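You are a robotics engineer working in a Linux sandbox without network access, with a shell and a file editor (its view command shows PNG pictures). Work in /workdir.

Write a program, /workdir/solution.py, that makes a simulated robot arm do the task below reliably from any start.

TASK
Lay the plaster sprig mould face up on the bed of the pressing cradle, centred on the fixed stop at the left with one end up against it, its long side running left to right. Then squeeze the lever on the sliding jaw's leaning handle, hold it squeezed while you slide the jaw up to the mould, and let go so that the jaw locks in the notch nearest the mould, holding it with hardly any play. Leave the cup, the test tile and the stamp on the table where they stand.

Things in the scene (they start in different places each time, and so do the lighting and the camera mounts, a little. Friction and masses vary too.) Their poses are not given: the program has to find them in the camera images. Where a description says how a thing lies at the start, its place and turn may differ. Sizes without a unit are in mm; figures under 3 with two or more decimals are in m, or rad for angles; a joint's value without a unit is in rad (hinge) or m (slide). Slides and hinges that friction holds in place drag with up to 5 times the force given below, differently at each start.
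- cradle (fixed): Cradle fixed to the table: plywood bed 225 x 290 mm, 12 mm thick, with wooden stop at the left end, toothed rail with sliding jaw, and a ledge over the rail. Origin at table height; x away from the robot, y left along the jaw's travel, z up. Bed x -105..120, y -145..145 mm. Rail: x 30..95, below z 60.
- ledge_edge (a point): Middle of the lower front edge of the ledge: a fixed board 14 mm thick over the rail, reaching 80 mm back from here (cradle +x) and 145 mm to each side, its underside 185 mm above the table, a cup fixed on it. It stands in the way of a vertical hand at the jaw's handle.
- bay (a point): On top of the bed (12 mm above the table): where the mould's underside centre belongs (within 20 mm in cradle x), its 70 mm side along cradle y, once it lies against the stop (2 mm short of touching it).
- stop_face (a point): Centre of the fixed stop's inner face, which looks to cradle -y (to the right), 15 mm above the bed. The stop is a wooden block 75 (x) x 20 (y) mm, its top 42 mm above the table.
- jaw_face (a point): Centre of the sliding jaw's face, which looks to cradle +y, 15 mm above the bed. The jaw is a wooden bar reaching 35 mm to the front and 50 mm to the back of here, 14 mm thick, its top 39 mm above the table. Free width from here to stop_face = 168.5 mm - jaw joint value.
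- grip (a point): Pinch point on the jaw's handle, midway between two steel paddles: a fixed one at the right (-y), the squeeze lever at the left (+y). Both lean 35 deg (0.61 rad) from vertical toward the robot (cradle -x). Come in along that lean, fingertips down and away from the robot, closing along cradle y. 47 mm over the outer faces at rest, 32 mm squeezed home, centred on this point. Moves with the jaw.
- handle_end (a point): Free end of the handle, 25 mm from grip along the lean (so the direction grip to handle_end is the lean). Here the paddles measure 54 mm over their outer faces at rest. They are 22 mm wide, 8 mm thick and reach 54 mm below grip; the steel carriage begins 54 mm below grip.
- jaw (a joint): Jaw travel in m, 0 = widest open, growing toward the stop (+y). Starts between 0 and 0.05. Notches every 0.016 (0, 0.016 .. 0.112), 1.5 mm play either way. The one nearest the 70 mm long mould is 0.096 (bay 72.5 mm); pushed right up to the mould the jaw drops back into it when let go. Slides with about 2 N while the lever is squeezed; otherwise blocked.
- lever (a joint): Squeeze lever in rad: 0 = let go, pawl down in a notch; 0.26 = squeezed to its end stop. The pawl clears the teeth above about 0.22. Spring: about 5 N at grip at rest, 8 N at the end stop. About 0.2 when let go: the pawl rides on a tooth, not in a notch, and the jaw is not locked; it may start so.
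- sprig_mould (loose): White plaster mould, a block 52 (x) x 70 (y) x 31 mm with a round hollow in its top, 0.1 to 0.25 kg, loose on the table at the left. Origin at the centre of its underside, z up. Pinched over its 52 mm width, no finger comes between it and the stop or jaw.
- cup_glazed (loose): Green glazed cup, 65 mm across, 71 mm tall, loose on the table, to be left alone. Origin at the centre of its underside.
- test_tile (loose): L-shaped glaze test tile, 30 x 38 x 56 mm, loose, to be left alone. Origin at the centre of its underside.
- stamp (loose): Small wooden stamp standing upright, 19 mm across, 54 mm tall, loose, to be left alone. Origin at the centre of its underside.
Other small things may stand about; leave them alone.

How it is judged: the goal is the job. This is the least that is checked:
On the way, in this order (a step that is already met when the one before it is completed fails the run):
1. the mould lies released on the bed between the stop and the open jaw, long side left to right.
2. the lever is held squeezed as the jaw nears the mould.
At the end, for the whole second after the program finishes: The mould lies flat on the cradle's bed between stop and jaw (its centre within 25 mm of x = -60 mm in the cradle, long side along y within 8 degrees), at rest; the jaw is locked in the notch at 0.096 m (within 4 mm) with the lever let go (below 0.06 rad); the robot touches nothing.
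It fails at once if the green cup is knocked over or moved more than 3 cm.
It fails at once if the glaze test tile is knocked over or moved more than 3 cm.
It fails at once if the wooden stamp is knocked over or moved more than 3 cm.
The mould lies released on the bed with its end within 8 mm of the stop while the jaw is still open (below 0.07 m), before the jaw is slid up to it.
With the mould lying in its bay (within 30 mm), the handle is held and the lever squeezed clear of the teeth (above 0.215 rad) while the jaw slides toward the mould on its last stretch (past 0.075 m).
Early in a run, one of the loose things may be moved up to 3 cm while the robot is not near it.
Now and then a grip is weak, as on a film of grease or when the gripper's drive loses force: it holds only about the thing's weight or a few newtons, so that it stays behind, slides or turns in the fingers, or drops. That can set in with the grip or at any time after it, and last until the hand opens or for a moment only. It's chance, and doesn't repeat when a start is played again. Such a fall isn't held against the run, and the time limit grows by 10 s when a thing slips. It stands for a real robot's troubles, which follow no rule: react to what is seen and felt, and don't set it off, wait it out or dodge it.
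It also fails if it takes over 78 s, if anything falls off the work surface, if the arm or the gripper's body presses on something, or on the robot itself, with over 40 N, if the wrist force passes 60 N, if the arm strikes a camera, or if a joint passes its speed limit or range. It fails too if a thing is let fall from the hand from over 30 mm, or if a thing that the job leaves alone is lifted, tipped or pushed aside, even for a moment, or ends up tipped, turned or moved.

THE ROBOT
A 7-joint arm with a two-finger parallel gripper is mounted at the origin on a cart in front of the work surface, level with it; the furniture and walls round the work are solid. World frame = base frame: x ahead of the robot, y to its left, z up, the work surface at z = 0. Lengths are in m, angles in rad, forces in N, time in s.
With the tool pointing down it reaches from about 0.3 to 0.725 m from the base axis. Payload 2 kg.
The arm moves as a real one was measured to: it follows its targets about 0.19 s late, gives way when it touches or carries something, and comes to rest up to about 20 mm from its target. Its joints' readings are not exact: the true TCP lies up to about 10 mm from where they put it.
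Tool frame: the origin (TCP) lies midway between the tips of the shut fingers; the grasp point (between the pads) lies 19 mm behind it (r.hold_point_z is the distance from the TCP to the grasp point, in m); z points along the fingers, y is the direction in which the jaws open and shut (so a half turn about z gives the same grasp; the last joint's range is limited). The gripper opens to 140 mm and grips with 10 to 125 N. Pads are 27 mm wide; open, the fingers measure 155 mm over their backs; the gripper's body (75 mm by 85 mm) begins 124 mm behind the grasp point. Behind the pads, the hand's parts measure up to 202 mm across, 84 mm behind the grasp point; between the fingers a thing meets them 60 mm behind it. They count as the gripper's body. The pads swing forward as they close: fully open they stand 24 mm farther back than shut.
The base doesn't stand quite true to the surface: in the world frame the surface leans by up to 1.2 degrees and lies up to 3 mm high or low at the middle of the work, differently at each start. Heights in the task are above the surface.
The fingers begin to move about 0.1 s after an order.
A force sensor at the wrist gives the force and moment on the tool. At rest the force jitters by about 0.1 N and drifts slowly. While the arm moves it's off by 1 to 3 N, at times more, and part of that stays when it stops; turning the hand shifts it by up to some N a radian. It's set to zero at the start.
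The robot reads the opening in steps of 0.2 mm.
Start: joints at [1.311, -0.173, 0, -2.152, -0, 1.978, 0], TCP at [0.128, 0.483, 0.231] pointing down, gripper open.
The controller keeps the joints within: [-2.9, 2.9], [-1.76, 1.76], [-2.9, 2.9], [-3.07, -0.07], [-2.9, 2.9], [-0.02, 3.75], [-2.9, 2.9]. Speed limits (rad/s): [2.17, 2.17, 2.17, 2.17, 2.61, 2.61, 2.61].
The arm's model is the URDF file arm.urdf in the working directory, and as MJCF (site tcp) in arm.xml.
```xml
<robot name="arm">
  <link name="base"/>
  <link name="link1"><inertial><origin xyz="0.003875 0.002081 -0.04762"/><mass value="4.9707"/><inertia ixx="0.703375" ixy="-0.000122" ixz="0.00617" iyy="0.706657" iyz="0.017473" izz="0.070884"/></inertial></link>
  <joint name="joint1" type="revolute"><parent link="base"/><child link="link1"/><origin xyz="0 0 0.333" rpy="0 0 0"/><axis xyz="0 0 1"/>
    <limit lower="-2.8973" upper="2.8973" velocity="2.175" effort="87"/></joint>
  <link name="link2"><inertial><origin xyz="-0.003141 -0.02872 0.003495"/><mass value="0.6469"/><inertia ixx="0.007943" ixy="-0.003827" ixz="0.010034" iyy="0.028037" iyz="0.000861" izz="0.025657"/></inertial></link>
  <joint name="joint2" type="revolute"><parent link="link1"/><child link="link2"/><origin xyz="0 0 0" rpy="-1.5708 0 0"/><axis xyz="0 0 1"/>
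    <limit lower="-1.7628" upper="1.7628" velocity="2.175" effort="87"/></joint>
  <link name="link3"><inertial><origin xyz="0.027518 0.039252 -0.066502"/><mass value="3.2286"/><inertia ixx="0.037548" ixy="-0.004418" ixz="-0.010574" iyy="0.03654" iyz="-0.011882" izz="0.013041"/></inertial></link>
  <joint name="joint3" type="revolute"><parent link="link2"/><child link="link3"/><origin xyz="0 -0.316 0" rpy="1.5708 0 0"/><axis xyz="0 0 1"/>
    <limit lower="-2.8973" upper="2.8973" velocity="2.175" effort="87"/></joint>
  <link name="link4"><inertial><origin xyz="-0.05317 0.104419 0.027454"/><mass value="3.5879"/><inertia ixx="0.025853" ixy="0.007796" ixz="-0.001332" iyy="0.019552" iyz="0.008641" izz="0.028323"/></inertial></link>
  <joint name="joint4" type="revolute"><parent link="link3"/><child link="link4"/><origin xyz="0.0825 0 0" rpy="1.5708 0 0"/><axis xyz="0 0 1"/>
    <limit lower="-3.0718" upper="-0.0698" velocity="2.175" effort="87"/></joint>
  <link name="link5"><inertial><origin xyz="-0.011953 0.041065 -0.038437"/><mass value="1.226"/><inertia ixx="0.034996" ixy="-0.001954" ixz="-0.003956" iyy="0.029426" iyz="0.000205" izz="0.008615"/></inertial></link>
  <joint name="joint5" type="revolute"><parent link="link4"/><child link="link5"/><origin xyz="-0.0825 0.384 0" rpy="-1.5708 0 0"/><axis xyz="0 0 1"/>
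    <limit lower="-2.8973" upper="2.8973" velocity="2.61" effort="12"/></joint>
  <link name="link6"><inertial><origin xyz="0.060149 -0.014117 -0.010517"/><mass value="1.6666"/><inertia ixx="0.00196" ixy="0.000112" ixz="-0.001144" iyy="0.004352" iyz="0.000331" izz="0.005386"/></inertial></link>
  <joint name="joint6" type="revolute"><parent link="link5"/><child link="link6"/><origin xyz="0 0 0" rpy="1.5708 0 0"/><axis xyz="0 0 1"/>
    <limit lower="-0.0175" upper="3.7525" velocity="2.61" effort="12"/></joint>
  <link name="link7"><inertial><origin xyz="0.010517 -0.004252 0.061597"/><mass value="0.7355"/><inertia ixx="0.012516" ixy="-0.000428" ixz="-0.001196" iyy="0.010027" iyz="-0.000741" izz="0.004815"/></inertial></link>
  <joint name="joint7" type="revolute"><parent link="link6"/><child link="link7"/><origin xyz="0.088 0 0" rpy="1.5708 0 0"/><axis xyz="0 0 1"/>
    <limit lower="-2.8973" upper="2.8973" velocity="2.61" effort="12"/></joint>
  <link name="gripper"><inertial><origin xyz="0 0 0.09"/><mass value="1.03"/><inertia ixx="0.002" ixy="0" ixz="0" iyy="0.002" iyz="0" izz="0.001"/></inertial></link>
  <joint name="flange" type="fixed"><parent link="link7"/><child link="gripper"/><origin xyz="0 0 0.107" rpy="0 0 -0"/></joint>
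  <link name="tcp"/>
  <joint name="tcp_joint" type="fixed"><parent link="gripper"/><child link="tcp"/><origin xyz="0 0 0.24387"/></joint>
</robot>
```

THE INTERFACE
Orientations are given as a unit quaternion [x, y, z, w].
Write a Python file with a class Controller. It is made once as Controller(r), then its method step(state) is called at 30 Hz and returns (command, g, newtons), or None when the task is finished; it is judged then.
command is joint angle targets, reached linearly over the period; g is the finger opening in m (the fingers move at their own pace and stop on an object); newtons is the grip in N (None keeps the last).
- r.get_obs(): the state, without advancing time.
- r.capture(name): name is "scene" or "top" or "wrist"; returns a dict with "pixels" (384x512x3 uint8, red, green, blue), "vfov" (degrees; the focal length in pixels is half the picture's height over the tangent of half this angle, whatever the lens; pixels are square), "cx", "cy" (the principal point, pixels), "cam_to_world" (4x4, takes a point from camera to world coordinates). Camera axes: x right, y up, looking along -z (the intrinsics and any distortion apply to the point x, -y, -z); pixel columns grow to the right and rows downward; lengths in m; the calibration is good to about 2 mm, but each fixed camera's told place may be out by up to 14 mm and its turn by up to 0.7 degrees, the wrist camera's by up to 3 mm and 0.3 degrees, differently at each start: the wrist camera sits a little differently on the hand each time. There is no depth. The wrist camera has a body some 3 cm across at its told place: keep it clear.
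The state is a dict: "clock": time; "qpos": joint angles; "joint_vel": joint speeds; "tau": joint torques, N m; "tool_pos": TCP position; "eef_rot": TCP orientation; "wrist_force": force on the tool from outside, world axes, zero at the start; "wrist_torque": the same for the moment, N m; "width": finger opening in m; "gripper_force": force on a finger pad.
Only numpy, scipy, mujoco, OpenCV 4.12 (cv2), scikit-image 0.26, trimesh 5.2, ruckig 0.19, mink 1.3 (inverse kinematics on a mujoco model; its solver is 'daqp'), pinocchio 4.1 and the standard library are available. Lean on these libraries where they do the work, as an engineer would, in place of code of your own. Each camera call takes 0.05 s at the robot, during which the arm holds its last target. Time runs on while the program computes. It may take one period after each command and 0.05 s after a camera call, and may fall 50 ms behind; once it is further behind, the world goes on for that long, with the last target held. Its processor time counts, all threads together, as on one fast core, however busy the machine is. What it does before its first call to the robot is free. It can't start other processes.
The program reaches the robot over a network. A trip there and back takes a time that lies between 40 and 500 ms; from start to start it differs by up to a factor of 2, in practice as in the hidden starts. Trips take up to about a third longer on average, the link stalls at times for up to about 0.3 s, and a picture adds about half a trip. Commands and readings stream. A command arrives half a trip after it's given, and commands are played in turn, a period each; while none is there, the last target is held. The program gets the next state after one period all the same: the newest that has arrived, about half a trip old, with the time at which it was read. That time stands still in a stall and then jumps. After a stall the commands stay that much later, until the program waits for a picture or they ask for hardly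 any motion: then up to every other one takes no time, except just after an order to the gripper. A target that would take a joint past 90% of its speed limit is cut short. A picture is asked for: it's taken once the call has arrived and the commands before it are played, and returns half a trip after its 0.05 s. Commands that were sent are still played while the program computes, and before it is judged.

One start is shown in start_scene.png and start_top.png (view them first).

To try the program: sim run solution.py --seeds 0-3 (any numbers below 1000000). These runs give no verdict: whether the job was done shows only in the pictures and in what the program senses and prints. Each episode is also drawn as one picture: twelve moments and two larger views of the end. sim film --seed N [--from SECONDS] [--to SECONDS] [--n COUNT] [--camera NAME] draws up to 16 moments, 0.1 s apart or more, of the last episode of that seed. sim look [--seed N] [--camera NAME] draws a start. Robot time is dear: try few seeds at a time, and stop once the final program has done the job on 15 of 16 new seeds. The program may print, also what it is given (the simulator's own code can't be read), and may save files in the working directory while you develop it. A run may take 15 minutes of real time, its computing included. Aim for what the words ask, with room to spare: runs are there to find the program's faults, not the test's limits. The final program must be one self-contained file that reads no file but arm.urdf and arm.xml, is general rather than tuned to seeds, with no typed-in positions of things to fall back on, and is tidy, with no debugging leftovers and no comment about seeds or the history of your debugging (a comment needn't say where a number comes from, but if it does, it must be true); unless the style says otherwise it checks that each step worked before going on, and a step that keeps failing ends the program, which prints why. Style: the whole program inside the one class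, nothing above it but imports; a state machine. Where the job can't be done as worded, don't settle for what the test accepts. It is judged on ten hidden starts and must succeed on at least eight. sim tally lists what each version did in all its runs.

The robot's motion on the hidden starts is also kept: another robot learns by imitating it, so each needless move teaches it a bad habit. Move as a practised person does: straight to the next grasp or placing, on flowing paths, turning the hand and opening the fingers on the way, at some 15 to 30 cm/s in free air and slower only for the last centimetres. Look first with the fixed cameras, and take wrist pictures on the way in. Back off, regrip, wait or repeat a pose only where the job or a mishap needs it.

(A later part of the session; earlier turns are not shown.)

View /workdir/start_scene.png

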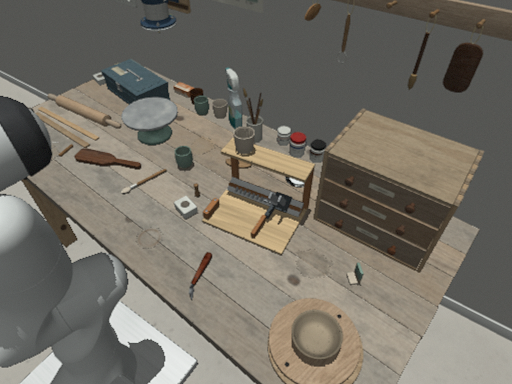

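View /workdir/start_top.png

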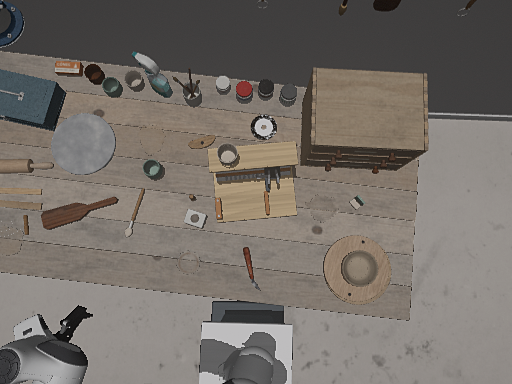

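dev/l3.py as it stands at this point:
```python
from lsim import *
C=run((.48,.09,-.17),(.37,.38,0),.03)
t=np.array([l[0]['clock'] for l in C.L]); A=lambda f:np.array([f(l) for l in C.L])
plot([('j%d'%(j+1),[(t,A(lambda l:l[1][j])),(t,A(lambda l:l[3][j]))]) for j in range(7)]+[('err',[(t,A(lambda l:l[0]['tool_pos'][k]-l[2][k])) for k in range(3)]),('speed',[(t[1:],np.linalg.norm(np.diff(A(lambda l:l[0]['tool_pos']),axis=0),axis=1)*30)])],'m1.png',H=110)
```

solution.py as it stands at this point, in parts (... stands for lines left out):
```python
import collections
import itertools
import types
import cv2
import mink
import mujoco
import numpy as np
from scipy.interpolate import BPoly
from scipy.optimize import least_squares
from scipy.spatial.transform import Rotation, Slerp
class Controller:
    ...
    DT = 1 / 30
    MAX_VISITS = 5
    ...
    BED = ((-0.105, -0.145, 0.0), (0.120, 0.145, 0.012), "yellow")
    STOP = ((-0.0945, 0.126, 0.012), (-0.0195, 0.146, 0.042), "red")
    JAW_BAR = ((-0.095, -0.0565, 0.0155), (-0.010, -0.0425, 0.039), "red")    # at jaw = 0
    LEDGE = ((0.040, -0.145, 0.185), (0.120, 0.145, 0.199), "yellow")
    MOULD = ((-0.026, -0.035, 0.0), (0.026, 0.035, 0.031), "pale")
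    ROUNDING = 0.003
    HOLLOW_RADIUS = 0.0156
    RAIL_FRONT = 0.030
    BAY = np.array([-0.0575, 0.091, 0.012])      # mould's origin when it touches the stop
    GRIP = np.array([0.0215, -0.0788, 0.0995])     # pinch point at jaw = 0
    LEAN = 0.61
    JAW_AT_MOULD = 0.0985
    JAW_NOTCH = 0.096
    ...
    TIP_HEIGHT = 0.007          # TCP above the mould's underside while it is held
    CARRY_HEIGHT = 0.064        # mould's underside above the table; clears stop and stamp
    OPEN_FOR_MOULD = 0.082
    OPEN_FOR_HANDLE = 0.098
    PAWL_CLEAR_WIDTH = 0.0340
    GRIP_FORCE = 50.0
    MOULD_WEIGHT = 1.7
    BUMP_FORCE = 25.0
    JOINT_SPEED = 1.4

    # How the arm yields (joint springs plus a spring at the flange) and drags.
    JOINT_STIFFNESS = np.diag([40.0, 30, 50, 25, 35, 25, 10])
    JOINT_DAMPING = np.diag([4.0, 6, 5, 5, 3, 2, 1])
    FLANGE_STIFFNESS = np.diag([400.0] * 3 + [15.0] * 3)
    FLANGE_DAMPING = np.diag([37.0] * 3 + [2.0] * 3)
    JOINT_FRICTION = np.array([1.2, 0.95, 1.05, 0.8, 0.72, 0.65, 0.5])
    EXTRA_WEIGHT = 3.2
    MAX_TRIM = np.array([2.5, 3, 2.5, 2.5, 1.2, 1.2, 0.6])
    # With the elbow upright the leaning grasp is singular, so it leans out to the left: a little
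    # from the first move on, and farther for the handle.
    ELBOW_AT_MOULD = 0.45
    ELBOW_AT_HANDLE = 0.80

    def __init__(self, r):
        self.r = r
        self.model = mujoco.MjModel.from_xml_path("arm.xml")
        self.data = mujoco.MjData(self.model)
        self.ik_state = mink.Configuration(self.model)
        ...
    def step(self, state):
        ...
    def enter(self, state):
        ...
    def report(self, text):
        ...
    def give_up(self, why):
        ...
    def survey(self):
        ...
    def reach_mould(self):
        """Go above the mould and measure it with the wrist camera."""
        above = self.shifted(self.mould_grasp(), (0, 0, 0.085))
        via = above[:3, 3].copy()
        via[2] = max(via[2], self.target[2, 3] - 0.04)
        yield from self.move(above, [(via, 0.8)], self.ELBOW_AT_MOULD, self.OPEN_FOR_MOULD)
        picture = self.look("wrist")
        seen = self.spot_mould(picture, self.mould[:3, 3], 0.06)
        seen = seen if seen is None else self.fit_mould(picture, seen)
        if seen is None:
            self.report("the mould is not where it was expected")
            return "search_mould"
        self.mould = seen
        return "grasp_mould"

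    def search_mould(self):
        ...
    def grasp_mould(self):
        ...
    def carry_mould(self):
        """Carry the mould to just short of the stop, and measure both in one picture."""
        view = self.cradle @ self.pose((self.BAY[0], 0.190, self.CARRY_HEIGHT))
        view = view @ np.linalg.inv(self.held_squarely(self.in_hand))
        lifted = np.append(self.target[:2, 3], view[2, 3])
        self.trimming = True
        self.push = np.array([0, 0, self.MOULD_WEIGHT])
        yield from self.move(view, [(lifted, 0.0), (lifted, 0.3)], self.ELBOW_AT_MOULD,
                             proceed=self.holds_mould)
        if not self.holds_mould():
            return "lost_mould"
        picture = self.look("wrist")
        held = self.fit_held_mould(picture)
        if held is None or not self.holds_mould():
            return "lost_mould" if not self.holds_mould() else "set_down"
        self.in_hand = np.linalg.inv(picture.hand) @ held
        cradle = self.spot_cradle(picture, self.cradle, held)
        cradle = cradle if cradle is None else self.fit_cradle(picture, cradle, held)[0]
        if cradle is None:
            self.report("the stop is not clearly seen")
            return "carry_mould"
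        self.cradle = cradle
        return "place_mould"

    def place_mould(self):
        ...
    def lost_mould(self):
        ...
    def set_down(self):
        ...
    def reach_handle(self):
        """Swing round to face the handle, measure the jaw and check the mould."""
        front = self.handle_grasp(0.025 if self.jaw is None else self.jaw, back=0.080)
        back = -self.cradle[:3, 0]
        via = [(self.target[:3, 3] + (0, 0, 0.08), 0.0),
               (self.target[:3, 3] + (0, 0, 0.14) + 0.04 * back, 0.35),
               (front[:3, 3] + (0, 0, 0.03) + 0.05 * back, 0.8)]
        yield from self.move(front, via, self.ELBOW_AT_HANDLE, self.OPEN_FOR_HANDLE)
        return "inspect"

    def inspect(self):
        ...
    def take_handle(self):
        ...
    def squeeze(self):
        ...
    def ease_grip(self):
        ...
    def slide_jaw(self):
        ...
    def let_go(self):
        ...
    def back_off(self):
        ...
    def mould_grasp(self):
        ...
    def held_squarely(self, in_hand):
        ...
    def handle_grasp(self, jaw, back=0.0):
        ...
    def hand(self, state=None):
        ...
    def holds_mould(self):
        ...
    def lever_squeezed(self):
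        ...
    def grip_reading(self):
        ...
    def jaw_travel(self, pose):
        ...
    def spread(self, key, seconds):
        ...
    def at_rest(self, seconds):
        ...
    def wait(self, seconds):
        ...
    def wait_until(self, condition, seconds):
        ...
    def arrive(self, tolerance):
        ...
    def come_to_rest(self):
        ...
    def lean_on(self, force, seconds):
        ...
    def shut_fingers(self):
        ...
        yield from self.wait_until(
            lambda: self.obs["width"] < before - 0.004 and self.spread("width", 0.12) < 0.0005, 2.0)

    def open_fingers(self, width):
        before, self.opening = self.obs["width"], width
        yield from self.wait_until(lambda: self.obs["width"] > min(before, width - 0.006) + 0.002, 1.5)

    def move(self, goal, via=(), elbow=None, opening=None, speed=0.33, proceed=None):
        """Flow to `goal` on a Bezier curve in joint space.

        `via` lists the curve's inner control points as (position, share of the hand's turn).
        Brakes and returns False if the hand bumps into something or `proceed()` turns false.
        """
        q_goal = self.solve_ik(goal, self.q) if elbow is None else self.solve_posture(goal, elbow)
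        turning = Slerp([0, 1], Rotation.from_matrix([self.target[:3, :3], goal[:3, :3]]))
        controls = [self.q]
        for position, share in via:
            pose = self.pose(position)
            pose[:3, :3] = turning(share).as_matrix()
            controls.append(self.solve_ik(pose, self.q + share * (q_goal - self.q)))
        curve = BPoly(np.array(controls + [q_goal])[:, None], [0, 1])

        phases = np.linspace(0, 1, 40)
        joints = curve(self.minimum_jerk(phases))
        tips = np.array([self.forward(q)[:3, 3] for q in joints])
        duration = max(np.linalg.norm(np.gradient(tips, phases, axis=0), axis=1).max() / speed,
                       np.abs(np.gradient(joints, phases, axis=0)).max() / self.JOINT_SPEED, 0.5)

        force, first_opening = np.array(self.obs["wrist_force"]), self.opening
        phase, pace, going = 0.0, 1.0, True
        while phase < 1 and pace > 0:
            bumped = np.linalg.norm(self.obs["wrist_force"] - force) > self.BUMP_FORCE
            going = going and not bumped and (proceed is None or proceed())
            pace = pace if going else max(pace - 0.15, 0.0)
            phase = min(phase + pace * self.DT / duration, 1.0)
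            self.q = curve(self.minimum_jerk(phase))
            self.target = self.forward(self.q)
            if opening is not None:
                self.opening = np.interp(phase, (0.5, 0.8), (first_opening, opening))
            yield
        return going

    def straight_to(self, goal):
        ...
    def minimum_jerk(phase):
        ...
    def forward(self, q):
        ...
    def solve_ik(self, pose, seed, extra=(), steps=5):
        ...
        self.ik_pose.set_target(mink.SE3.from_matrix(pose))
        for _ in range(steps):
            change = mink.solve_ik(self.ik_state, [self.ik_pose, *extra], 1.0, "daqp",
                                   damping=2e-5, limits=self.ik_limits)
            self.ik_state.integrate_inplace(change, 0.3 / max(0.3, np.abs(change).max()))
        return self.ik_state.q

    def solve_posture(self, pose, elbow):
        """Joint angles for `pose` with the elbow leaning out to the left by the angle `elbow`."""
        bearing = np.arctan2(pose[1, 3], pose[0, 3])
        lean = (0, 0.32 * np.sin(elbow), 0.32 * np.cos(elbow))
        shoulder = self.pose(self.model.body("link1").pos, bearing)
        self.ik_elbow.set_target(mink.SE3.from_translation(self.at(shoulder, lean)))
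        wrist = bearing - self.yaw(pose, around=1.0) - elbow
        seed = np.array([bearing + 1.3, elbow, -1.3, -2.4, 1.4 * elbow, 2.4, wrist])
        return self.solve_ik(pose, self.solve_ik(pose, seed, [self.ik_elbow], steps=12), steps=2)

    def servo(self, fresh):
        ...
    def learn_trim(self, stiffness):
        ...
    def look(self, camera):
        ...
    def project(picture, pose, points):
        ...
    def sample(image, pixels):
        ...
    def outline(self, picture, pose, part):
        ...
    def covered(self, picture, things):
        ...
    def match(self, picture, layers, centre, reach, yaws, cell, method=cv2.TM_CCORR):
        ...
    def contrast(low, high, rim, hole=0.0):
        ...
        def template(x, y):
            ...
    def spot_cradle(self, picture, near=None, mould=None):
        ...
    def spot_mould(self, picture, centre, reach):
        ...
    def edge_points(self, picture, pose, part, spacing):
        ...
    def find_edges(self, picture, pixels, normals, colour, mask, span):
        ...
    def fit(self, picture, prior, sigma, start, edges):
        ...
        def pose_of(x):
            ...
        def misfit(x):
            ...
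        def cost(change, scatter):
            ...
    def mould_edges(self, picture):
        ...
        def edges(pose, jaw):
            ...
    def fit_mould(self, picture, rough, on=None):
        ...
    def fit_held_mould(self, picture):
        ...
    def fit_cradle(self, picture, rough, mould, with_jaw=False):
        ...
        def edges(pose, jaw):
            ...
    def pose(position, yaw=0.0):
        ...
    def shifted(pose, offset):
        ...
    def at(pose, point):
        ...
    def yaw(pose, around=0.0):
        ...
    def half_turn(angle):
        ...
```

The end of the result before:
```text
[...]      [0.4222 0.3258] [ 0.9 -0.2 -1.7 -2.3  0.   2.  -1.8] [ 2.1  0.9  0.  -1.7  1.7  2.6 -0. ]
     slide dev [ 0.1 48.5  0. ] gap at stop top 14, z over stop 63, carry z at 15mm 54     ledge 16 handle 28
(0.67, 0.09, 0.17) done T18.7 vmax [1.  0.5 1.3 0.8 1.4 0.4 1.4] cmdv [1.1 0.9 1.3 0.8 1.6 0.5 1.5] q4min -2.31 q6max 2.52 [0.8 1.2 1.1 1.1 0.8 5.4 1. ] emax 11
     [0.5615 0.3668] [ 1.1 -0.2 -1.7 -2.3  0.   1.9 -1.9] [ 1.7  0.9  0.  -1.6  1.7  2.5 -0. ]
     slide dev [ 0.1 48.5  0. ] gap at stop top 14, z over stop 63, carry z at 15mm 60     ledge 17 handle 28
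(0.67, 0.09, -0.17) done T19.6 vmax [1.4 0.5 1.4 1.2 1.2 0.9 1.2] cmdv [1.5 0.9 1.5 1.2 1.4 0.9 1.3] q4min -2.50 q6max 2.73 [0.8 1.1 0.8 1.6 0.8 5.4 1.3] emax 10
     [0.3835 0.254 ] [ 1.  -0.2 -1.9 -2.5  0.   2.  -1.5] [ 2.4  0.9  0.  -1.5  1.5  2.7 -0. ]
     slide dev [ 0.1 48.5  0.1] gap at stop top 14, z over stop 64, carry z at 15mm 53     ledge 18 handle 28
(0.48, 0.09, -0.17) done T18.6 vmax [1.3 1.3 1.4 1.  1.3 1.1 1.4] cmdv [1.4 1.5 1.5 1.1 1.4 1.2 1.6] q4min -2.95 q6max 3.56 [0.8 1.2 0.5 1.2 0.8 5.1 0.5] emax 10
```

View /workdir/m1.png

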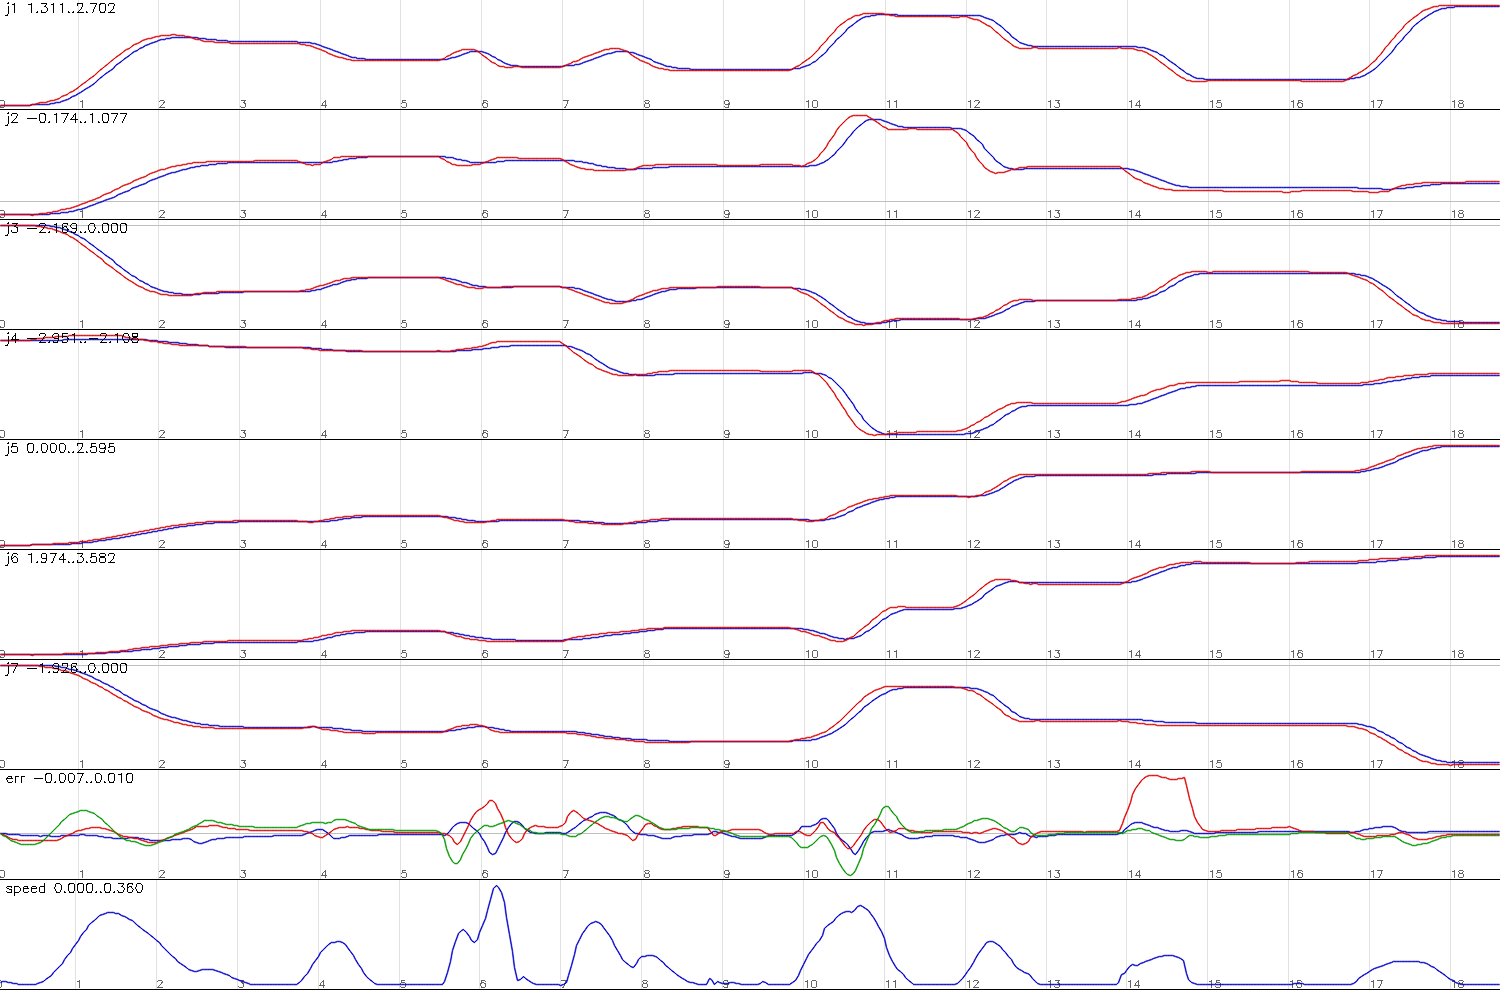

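```bash
cd /workdir; python - <<'E'
s=open('solution.py').read()
s=s.replace("def move(self, goal, via=(), elbow=None, opening=None,","def move(self, goal, via=(), opening=None,")
s=s.replace("q_goal = self.solve_ik(goal, self.q) if elbow is None else self.solve_posture(goal, elbow)","q_goal = self.solve_posture(goal)")
s=s.replace(" self.ELBOW_AT_MOULD, self.OPEN"," self.OPEN").replace(" self.ELBOW_AT_HANDLE, self.OPEN"," self.OPEN")
s=s.replace("(lifted, 0.3)], self.ELBOW_AT_MOULD,\n                             proceed","(lifted, 0.3)], proceed")
s=s.replace('''    def solve_posture(self, pose, elbow):
        """Joint angles for `pose` with the elbow leaning out to the left by the angle `elbow`."""
        bearing = np.arctan2(pose[1, 3], pose[0, 3])
''','''    def solve_posture(self, pose):
        """Joint angles for `pose`, the elbow leaning out the more, the more the hand leans."""
        bearing = np.arctan2(pose[1, 3], pose[0, 3])
        at_handle = self.ELBOW_AT_HANDLE + 0.6 * (bearing - self.yaw(self.cradle))
        elbow = np.interp(np.arccos(min(-pose[2, 2], 1.0)), (0.3, self.LEAN - 0.05),
                          (self.ELBOW_AT_MOULD, at_handle))
''')
s=s.replace('''        duration = max(np.linalg.norm(np.gradient(tips, phases, axis=0), axis=1).max() / speed,
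''','''        velocity = np.gradient(tips, phases, axis=0)
        acceleration = np.gradient(velocity, phases, axis=0)
        duration = max(np.linalg.norm(velocity, axis=1).max() / speed,
                       np.sqrt(np.linalg.norm(acceleration, axis=1).max() / self.ACCELERATION),
''')
s=s.replace("    JOINT_SPEED = 1.4\n","    JOINT_SPEED = 1.5\n    ACCELERATION = 1.0\n").replace("ELBOW_AT_MOULD = 0.45","ELBOW_AT_MOULD = 0.40").replace("ELBOW_AT_HANDLE = 0.80","ELBOW_AT_HANDLE = 0.70")
open('solution.py','w').write(s)
E
cd dev; python l2.py | grep -v inspect | cut -c1-200; python l3.py
cat > mk.py <<'E'
s=open('/workdir/solution.py').read()
s+='''

import pickle,time,os
_Base=Controller
class Controller(_Base):
    def __init__(s,r):
        super().__init__(r); s.L=[]; s.P=[]; s.tag='%d_%d'%(time.time(),np.random.default_rng().integers(1000)); print('log',s.tag)
        class R:
            hold_point_z=r.hold_point_z
            def capture(_,n):
                c=r.capture(n); s.P.append(dict(c,name=n,st=r.get_obs(),state=s.state,cradle=s.cradle,mould=s.mould,in_hand=s.in_hand)); return c
            def get_obs(_): return r.get_obs()
        s.r=R()
    def enter(s,st):
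        print('   %.2f -> %s  err %s w %.1f gf %.1f F %s'%(s.obs['clock'],st,((s.obs['tool_pos']-s.target[:3,3])*1000).round(1),s.obs['width']*1000,s.obs['gripper_force'],s.obs['wrist_force'].round(1)))
        super().enter(st)
    def step(s,st):
        try: o=super().step(st)
        except Exception:
            import traceback; traceback.print_exc(); print(traceback.format_exc()); o=None
        if o is not None: s.L.append(dict(st,state=s.state,q=s.q,target=s.target,cmd=o[0],g=o[1],push=s.push,trim=s.trim,lag=s.lag))
        if o is None or len(s.L)==1500: pickle.dump((s.L,s.P,s.cradle),open('/workdir/data/run_%s.pkl'%s.tag,'wb'))
        return o
'''
open('/workdir/dev/logged.py','w').write(s)
E
python mk.py
```

```text
(0.48, -0.07, 0.17) done T20.0 vmax [1.2 0.7 1.2 0.8 1.  0.7 1.5] cmdv [1.2 0.8 1.4 0.8 1.  1.  1.6] q4min -2.89 q6max 2.56 [0.8 1.  0.9 1.7 1.1 4.6 2.2] emax 9
     [0.5165 0.2374] [ 1.3 -0.2 -2.4 -2.9  0.   2.  -2.2] [ 2.4  0.7  0.  -2.   1.8  2.6 -0. ]
     slide dev [ 0.5 98.5  0.6] gap at stop top 16, z over stop 63, carry z at 15mm 58     ledge 25 handle 26
(0.48, -0.07, -0.17) done T20.3 vmax [1.1 1.  1.3 0.9 1.2 0.9 1. ] cmdv [1.2 1.2 1.4 0.9 1.2 1.1 1.2] q4min -2.91 q6max 2.71 [0.8 1.1 1.  1.5 0.7 4.3 0.9] emax 10
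     [0.5571 0.3982] [ 1.2 -0.2 -2.3 -2.9  0.   1.9 -1.8] [ 2.3  0.9  0.  -1.6  1.9  2.7 -0. ]
     slide dev [ 0.6 98.5  0.2] gap at stop top 16, z over stop 63, carry z at 15mm 54     ledge 25 handle 21
(0.48, 0.09, 0.17) done T19.3 vmax [1.5 1.1 1.3 0.9 1.2 0.9 1.5] cmdv [1.5 1.3 1.3 1.  1.1 1.2 1.5] q4min -2.89 q6max 2.70 [0.8 0.9 1.2 2.1 0.7 4.3 1. ] emax 10
     [0.5378 0.3059] [ 1.3 -0.2 -2.3 -2.9  0.   2.  -2.3] [ 2.6  0.9  0.  -1.9  1.9  2.7 -0. ]
     slide dev [ 0.6 98.5  0.2] gap at stop top 16, z over stop 63, carry z at 15mm 64     ledge 26 handle 21
(0.48, 0.09, -0.17) done T17.2 vmax [1.3 1.4 1.5 1.  1.1 0.9 1.5] cmdv [1.4 1.7 1.5 1.2 1.1 1.2 1.7] q4min -2.95 q6max 2.79 [0.8 1.  0.8 1.2 0.9 5.3 0.2] emax 10
     [0.3706 0.3844] [ 1.3 -0.2 -2.1 -2.9 -0.   2.  -1.5] [ 2.5  1.1  0.  -2.1  1.7  2.8  0. ]
     slide dev [ 0.2 48.5  0.1] gap at stop top 13, z over stop 65, carry z at 15mm 58     ledge 20 handle 20
(0.55, -0.07, 0.17) done T19.5 vmax [1.1 0.4 1.4 0.8 1.2 0.6 1.3] cmdv [1.2 0.6 1.5 0.9 1.2 0.9 1.3] q4min -2.68 q6max 2.54 [0.8 0.8 1.  2.  1.1 4.3 2.5] emax 10
     [0.5378 0.2139] [ 1.1 -0.2 -2.1 -2.7  0.   2.  -2.4] [ 1.9  0.6  0.  -2.   1.8  2.5 -0. ]
     slide dev [ 0.5 98.5  0.6] gap at stop top 14, z over stop 63, carry z at 15mm 62     ledge 26 handle 26
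(0.55, -0.07, -0.17) done T18.3 vmax [1.2 0.7 1.5 0.7 1.4 0.7 1.5] cmdv [1.3 1.1 1.6 0.8 1.4 0.8 1.6] q4min -2.70 q6max 2.67 [0.8 1.2 0.6 1.2 0.8 5.6 0.4] emax 10
     [0.4389 0.2757] [ 1.3 -0.2 -2.1 -2.7  0.   2.  -1.8] [ 2.1  0.8  0.  -2.2  1.8  2.7 -0. ]
     slide dev [ 0.1 48.5  0. ] gap at stop top 13, z over stop 64, carry z at 15mm 56     ledge 23 handle 24
(0.55, 0.09, 0.17) done T18.3 vmax [1.2 0.7 1.5 0.7 1.4 0.7 1.2] cmdv [1.2 1.1 1.6 0.8 1.4 0.8 1.2] q4min -2.68 q6max 2.65 [0.8 1.2 0.6 1.4 0.8 4.6 0.3] emax 11
     [0.3986 0.3377] [ 1.3 -0.2 -2.1 -2.7  0.   2.  -1.9] [ 2.2  0.7  0.  -2.2  1.8  2.6 -0. ]
     slide dev [ 0.5 98.5  0.2] gap at stop top 13, z over stop 64, carry z at 15mm 60     ledge 23 handle 25
(0.55, 0.09, -0.17) done T18.1 vmax [1.4 0.8 1.5 1.  1.2 0.7 1.5] cmdv [1.5 1.2 1.6 1.1 1.2 0.7 1.6] q4min -2.73 q6max 2.73 [0.8 0.9 1.1 1.4 0.9 5.6 0.2] emax 10
     [0.4582 0.4193] [ 1.3 -0.2 -2.  -2.7  0.   2.  -2.2] [ 2.3  0.9  0.  -1.9  1.7  2.7 -0. ]
     slide dev [ 0.2 48.5  0.1] gap at stop top 13, z over stop 66, carry z at 15mm 57     ledge 20 handle 23
(0.61, -0.07, 0.17) done T18.8 vmax [1.1 0.5 1.5 0.5 1.3 0.5 1.2] cmdv [1.1 0.6 1.6 0.6 1.4 0.6 1.2] q4min -2.50 q6max 2.53 [0.8 1.  1.3 2.1 1.1 5.2 1.9] emax 11
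     [0.5277 0.3326] [ 1.1 -0.2 -1.9 -2.5  0.   2.  -2.2] [ 1.7  0.7  0.  -1.8  1.7  2.5 -0. ]
     slide dev [ 0.1 48.5  0.1] gap at stop top 13, z over stop 63, carry z at 15mm 54     ledge 20 handle 27
(0.61, -0.07, -0.17) done T19.2 vmax [1.3 0.6 1.5 0.8 1.3 0.6 1.1] cmdv [1.4 0.7 1.6 0.9 1.4 0.5 1.2] q4min -2.52 q6max 2.64 [0.8 0.9 0.8 1.3 0.7 4.8 0.7] emax 10
     [0.4011 0.3504] [ 1.1 -0.2 -1.9 -2.5 -0.   2.  -1.8] [ 2.1  0.8  0.  -2.   1.8  2.6 -0. ]
     slide dev [ 0.4 98.5  0.2] gap at stop top 13, z over stop 64, carry z at 15mm 53     ledge 20 handle 24
(0.61, 0.09, 0.17) done T18.4 vmax [1.2 0.6 1.5 0.7 1.4 0.6 1.5] cmdv [1.6 0.7 1.6 0.8 1.4 0.5 1.6] q4min -2.50 q6max 2.62 [0.8 0.8 0.9 1.6 0.7 4.8 0.7] emax 11
     [0.4414 0.2915] [ 1.3 -0.2 -1.9 -2.5 -0.1  2.  -2.2] [ 2.   0.8  0.  -2.   1.7  2.6 -0. ]
     slide dev [ 0.4 98.5  0.3] gap at stop top 13, z over stop 63, carry z at 15mm 63     ledge 20 handle 25
(0.61, 0.09, -0.17) done T17.7 vmax [1.5 0.6 1.5 1.  1.2 0.6 1.1] cmdv [1.6 1.  1.6 1.1 1.3 0.6 1.2] q4min -2.55 q6max 2.69 [0.8 1.4 0.4 1.1 0.7 5.8 0.7] emax 10
     [0.4523 0.3129] [ 1.2 -0.2 -1.8 -2.6 -0.   2.  -1.5] [ 2.   0.9  0.  -1.8  1.6  2.7 -0. ]
     slide dev [ 0.1 48.5  0.1] gap at stop top 14, z over stop 64, carry z at 15mm 58     ledge 20 handle 23
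(0.67, -0.07, 0.17) done T19.2 vmax [1.1 0.4 1.4 0.5 1.3 0.5 1.2] cmdv [1.1 0.8 1.4 0.6 1.5 0.6 1.3] q4min -2.31 q6max 2.51 [0.8 0.9 0.9 1.5 0.7 5.5 0.7] emax 10
     [0.5067 0.2545] [ 0.8 -0.2 -1.6 -2.3  0.   2.  -2.2] [ 1.6  0.7  0.  -2.   1.7  2.5 -0. ]
     slide dev [ 0.5 98.5  0.3] gap at stop top 14, z over stop 63, carry z at 15mm 56     ledge 14 handle 27
(0.67, -0.07, -0.17) done T18.5 vmax [1.3 0.6 1.5 0.9 1.4 0.7 1.1] cmdv [1.4 0.9 1.6 1.  1.6 0.8 1.2] q4min -2.34 q6max 2.61 [0.8 0.9 0.8 1.6 0.6 4.4 0.5] emax 11
     [0.4222 0.3258] [ 0.9 -0.2 -1.7 -2.3 -0.   2.  -1.8] [ 2.   0.9  0.  -1.7  1.7  2.6 -0. ]
     slide dev [ 0.1 48.5  0. ] gap at stop top 14, z over stop 63, carry z at 15mm 52     ledge 16 handle 27
(0.67, 0.09, 0.17) done T18.5 vmax [1.3 0.5 1.5 0.8 1.5 0.6 1.5] cmdv [1.3 0.9 1.6 0.9 1.7 0.7 1.7] q4min -2.31 q6max 2.59 [0.8 1.3 1.1 1.1 0.7 5.9 0.6] emax 11
     [0.5615 0.3668] [ 1.1 -0.2 -1.7 -2.3  0.   1.9 -1.9] [ 1.7  0.8  0.  -1.6  1.7  2.6 -0. ]
     slide dev [ 0.1 48.5  0.1] gap at stop top 14, z over stop 63, carry z at 15mm 59     ledge 15 handle 27
(0.67, 0.09, -0.17) done T19.3 vmax [1.5 0.5 1.5 1.2 1.3 0.8 1.2] cmdv [1.5 1.  1.5 1.2 1.4 0.8 1.3] q4min -2.49 q6max 2.65 [0.8 0.9 1.1 1.5 0.8 4.3 1.1] emax 9
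     [0.3835 0.254 ] [ 1.  -0.2 -1.9 -2.5  0.   2.  -1.5] [ 2.4  1.   0.  -1.5  1.6  2.7 -0. ]
     slide dev [ 0.1 48.5  0. ] gap at stop top 14, z over stop 64, carry z at 15mm 52     ledge 18 handle 27
(0.48, 0.09, -0.17) done T17.2 vmax [1.3 1.4 1.5 1.  1.1 0.9 1.4] cmdv [1.4 1.7 1.5 1.2 1.1 1.2 1.6] q4min -2.95 q6max 2.79 [0.8 1.  0.8 1.5 0.8 5.2 0.2] emax 10
```

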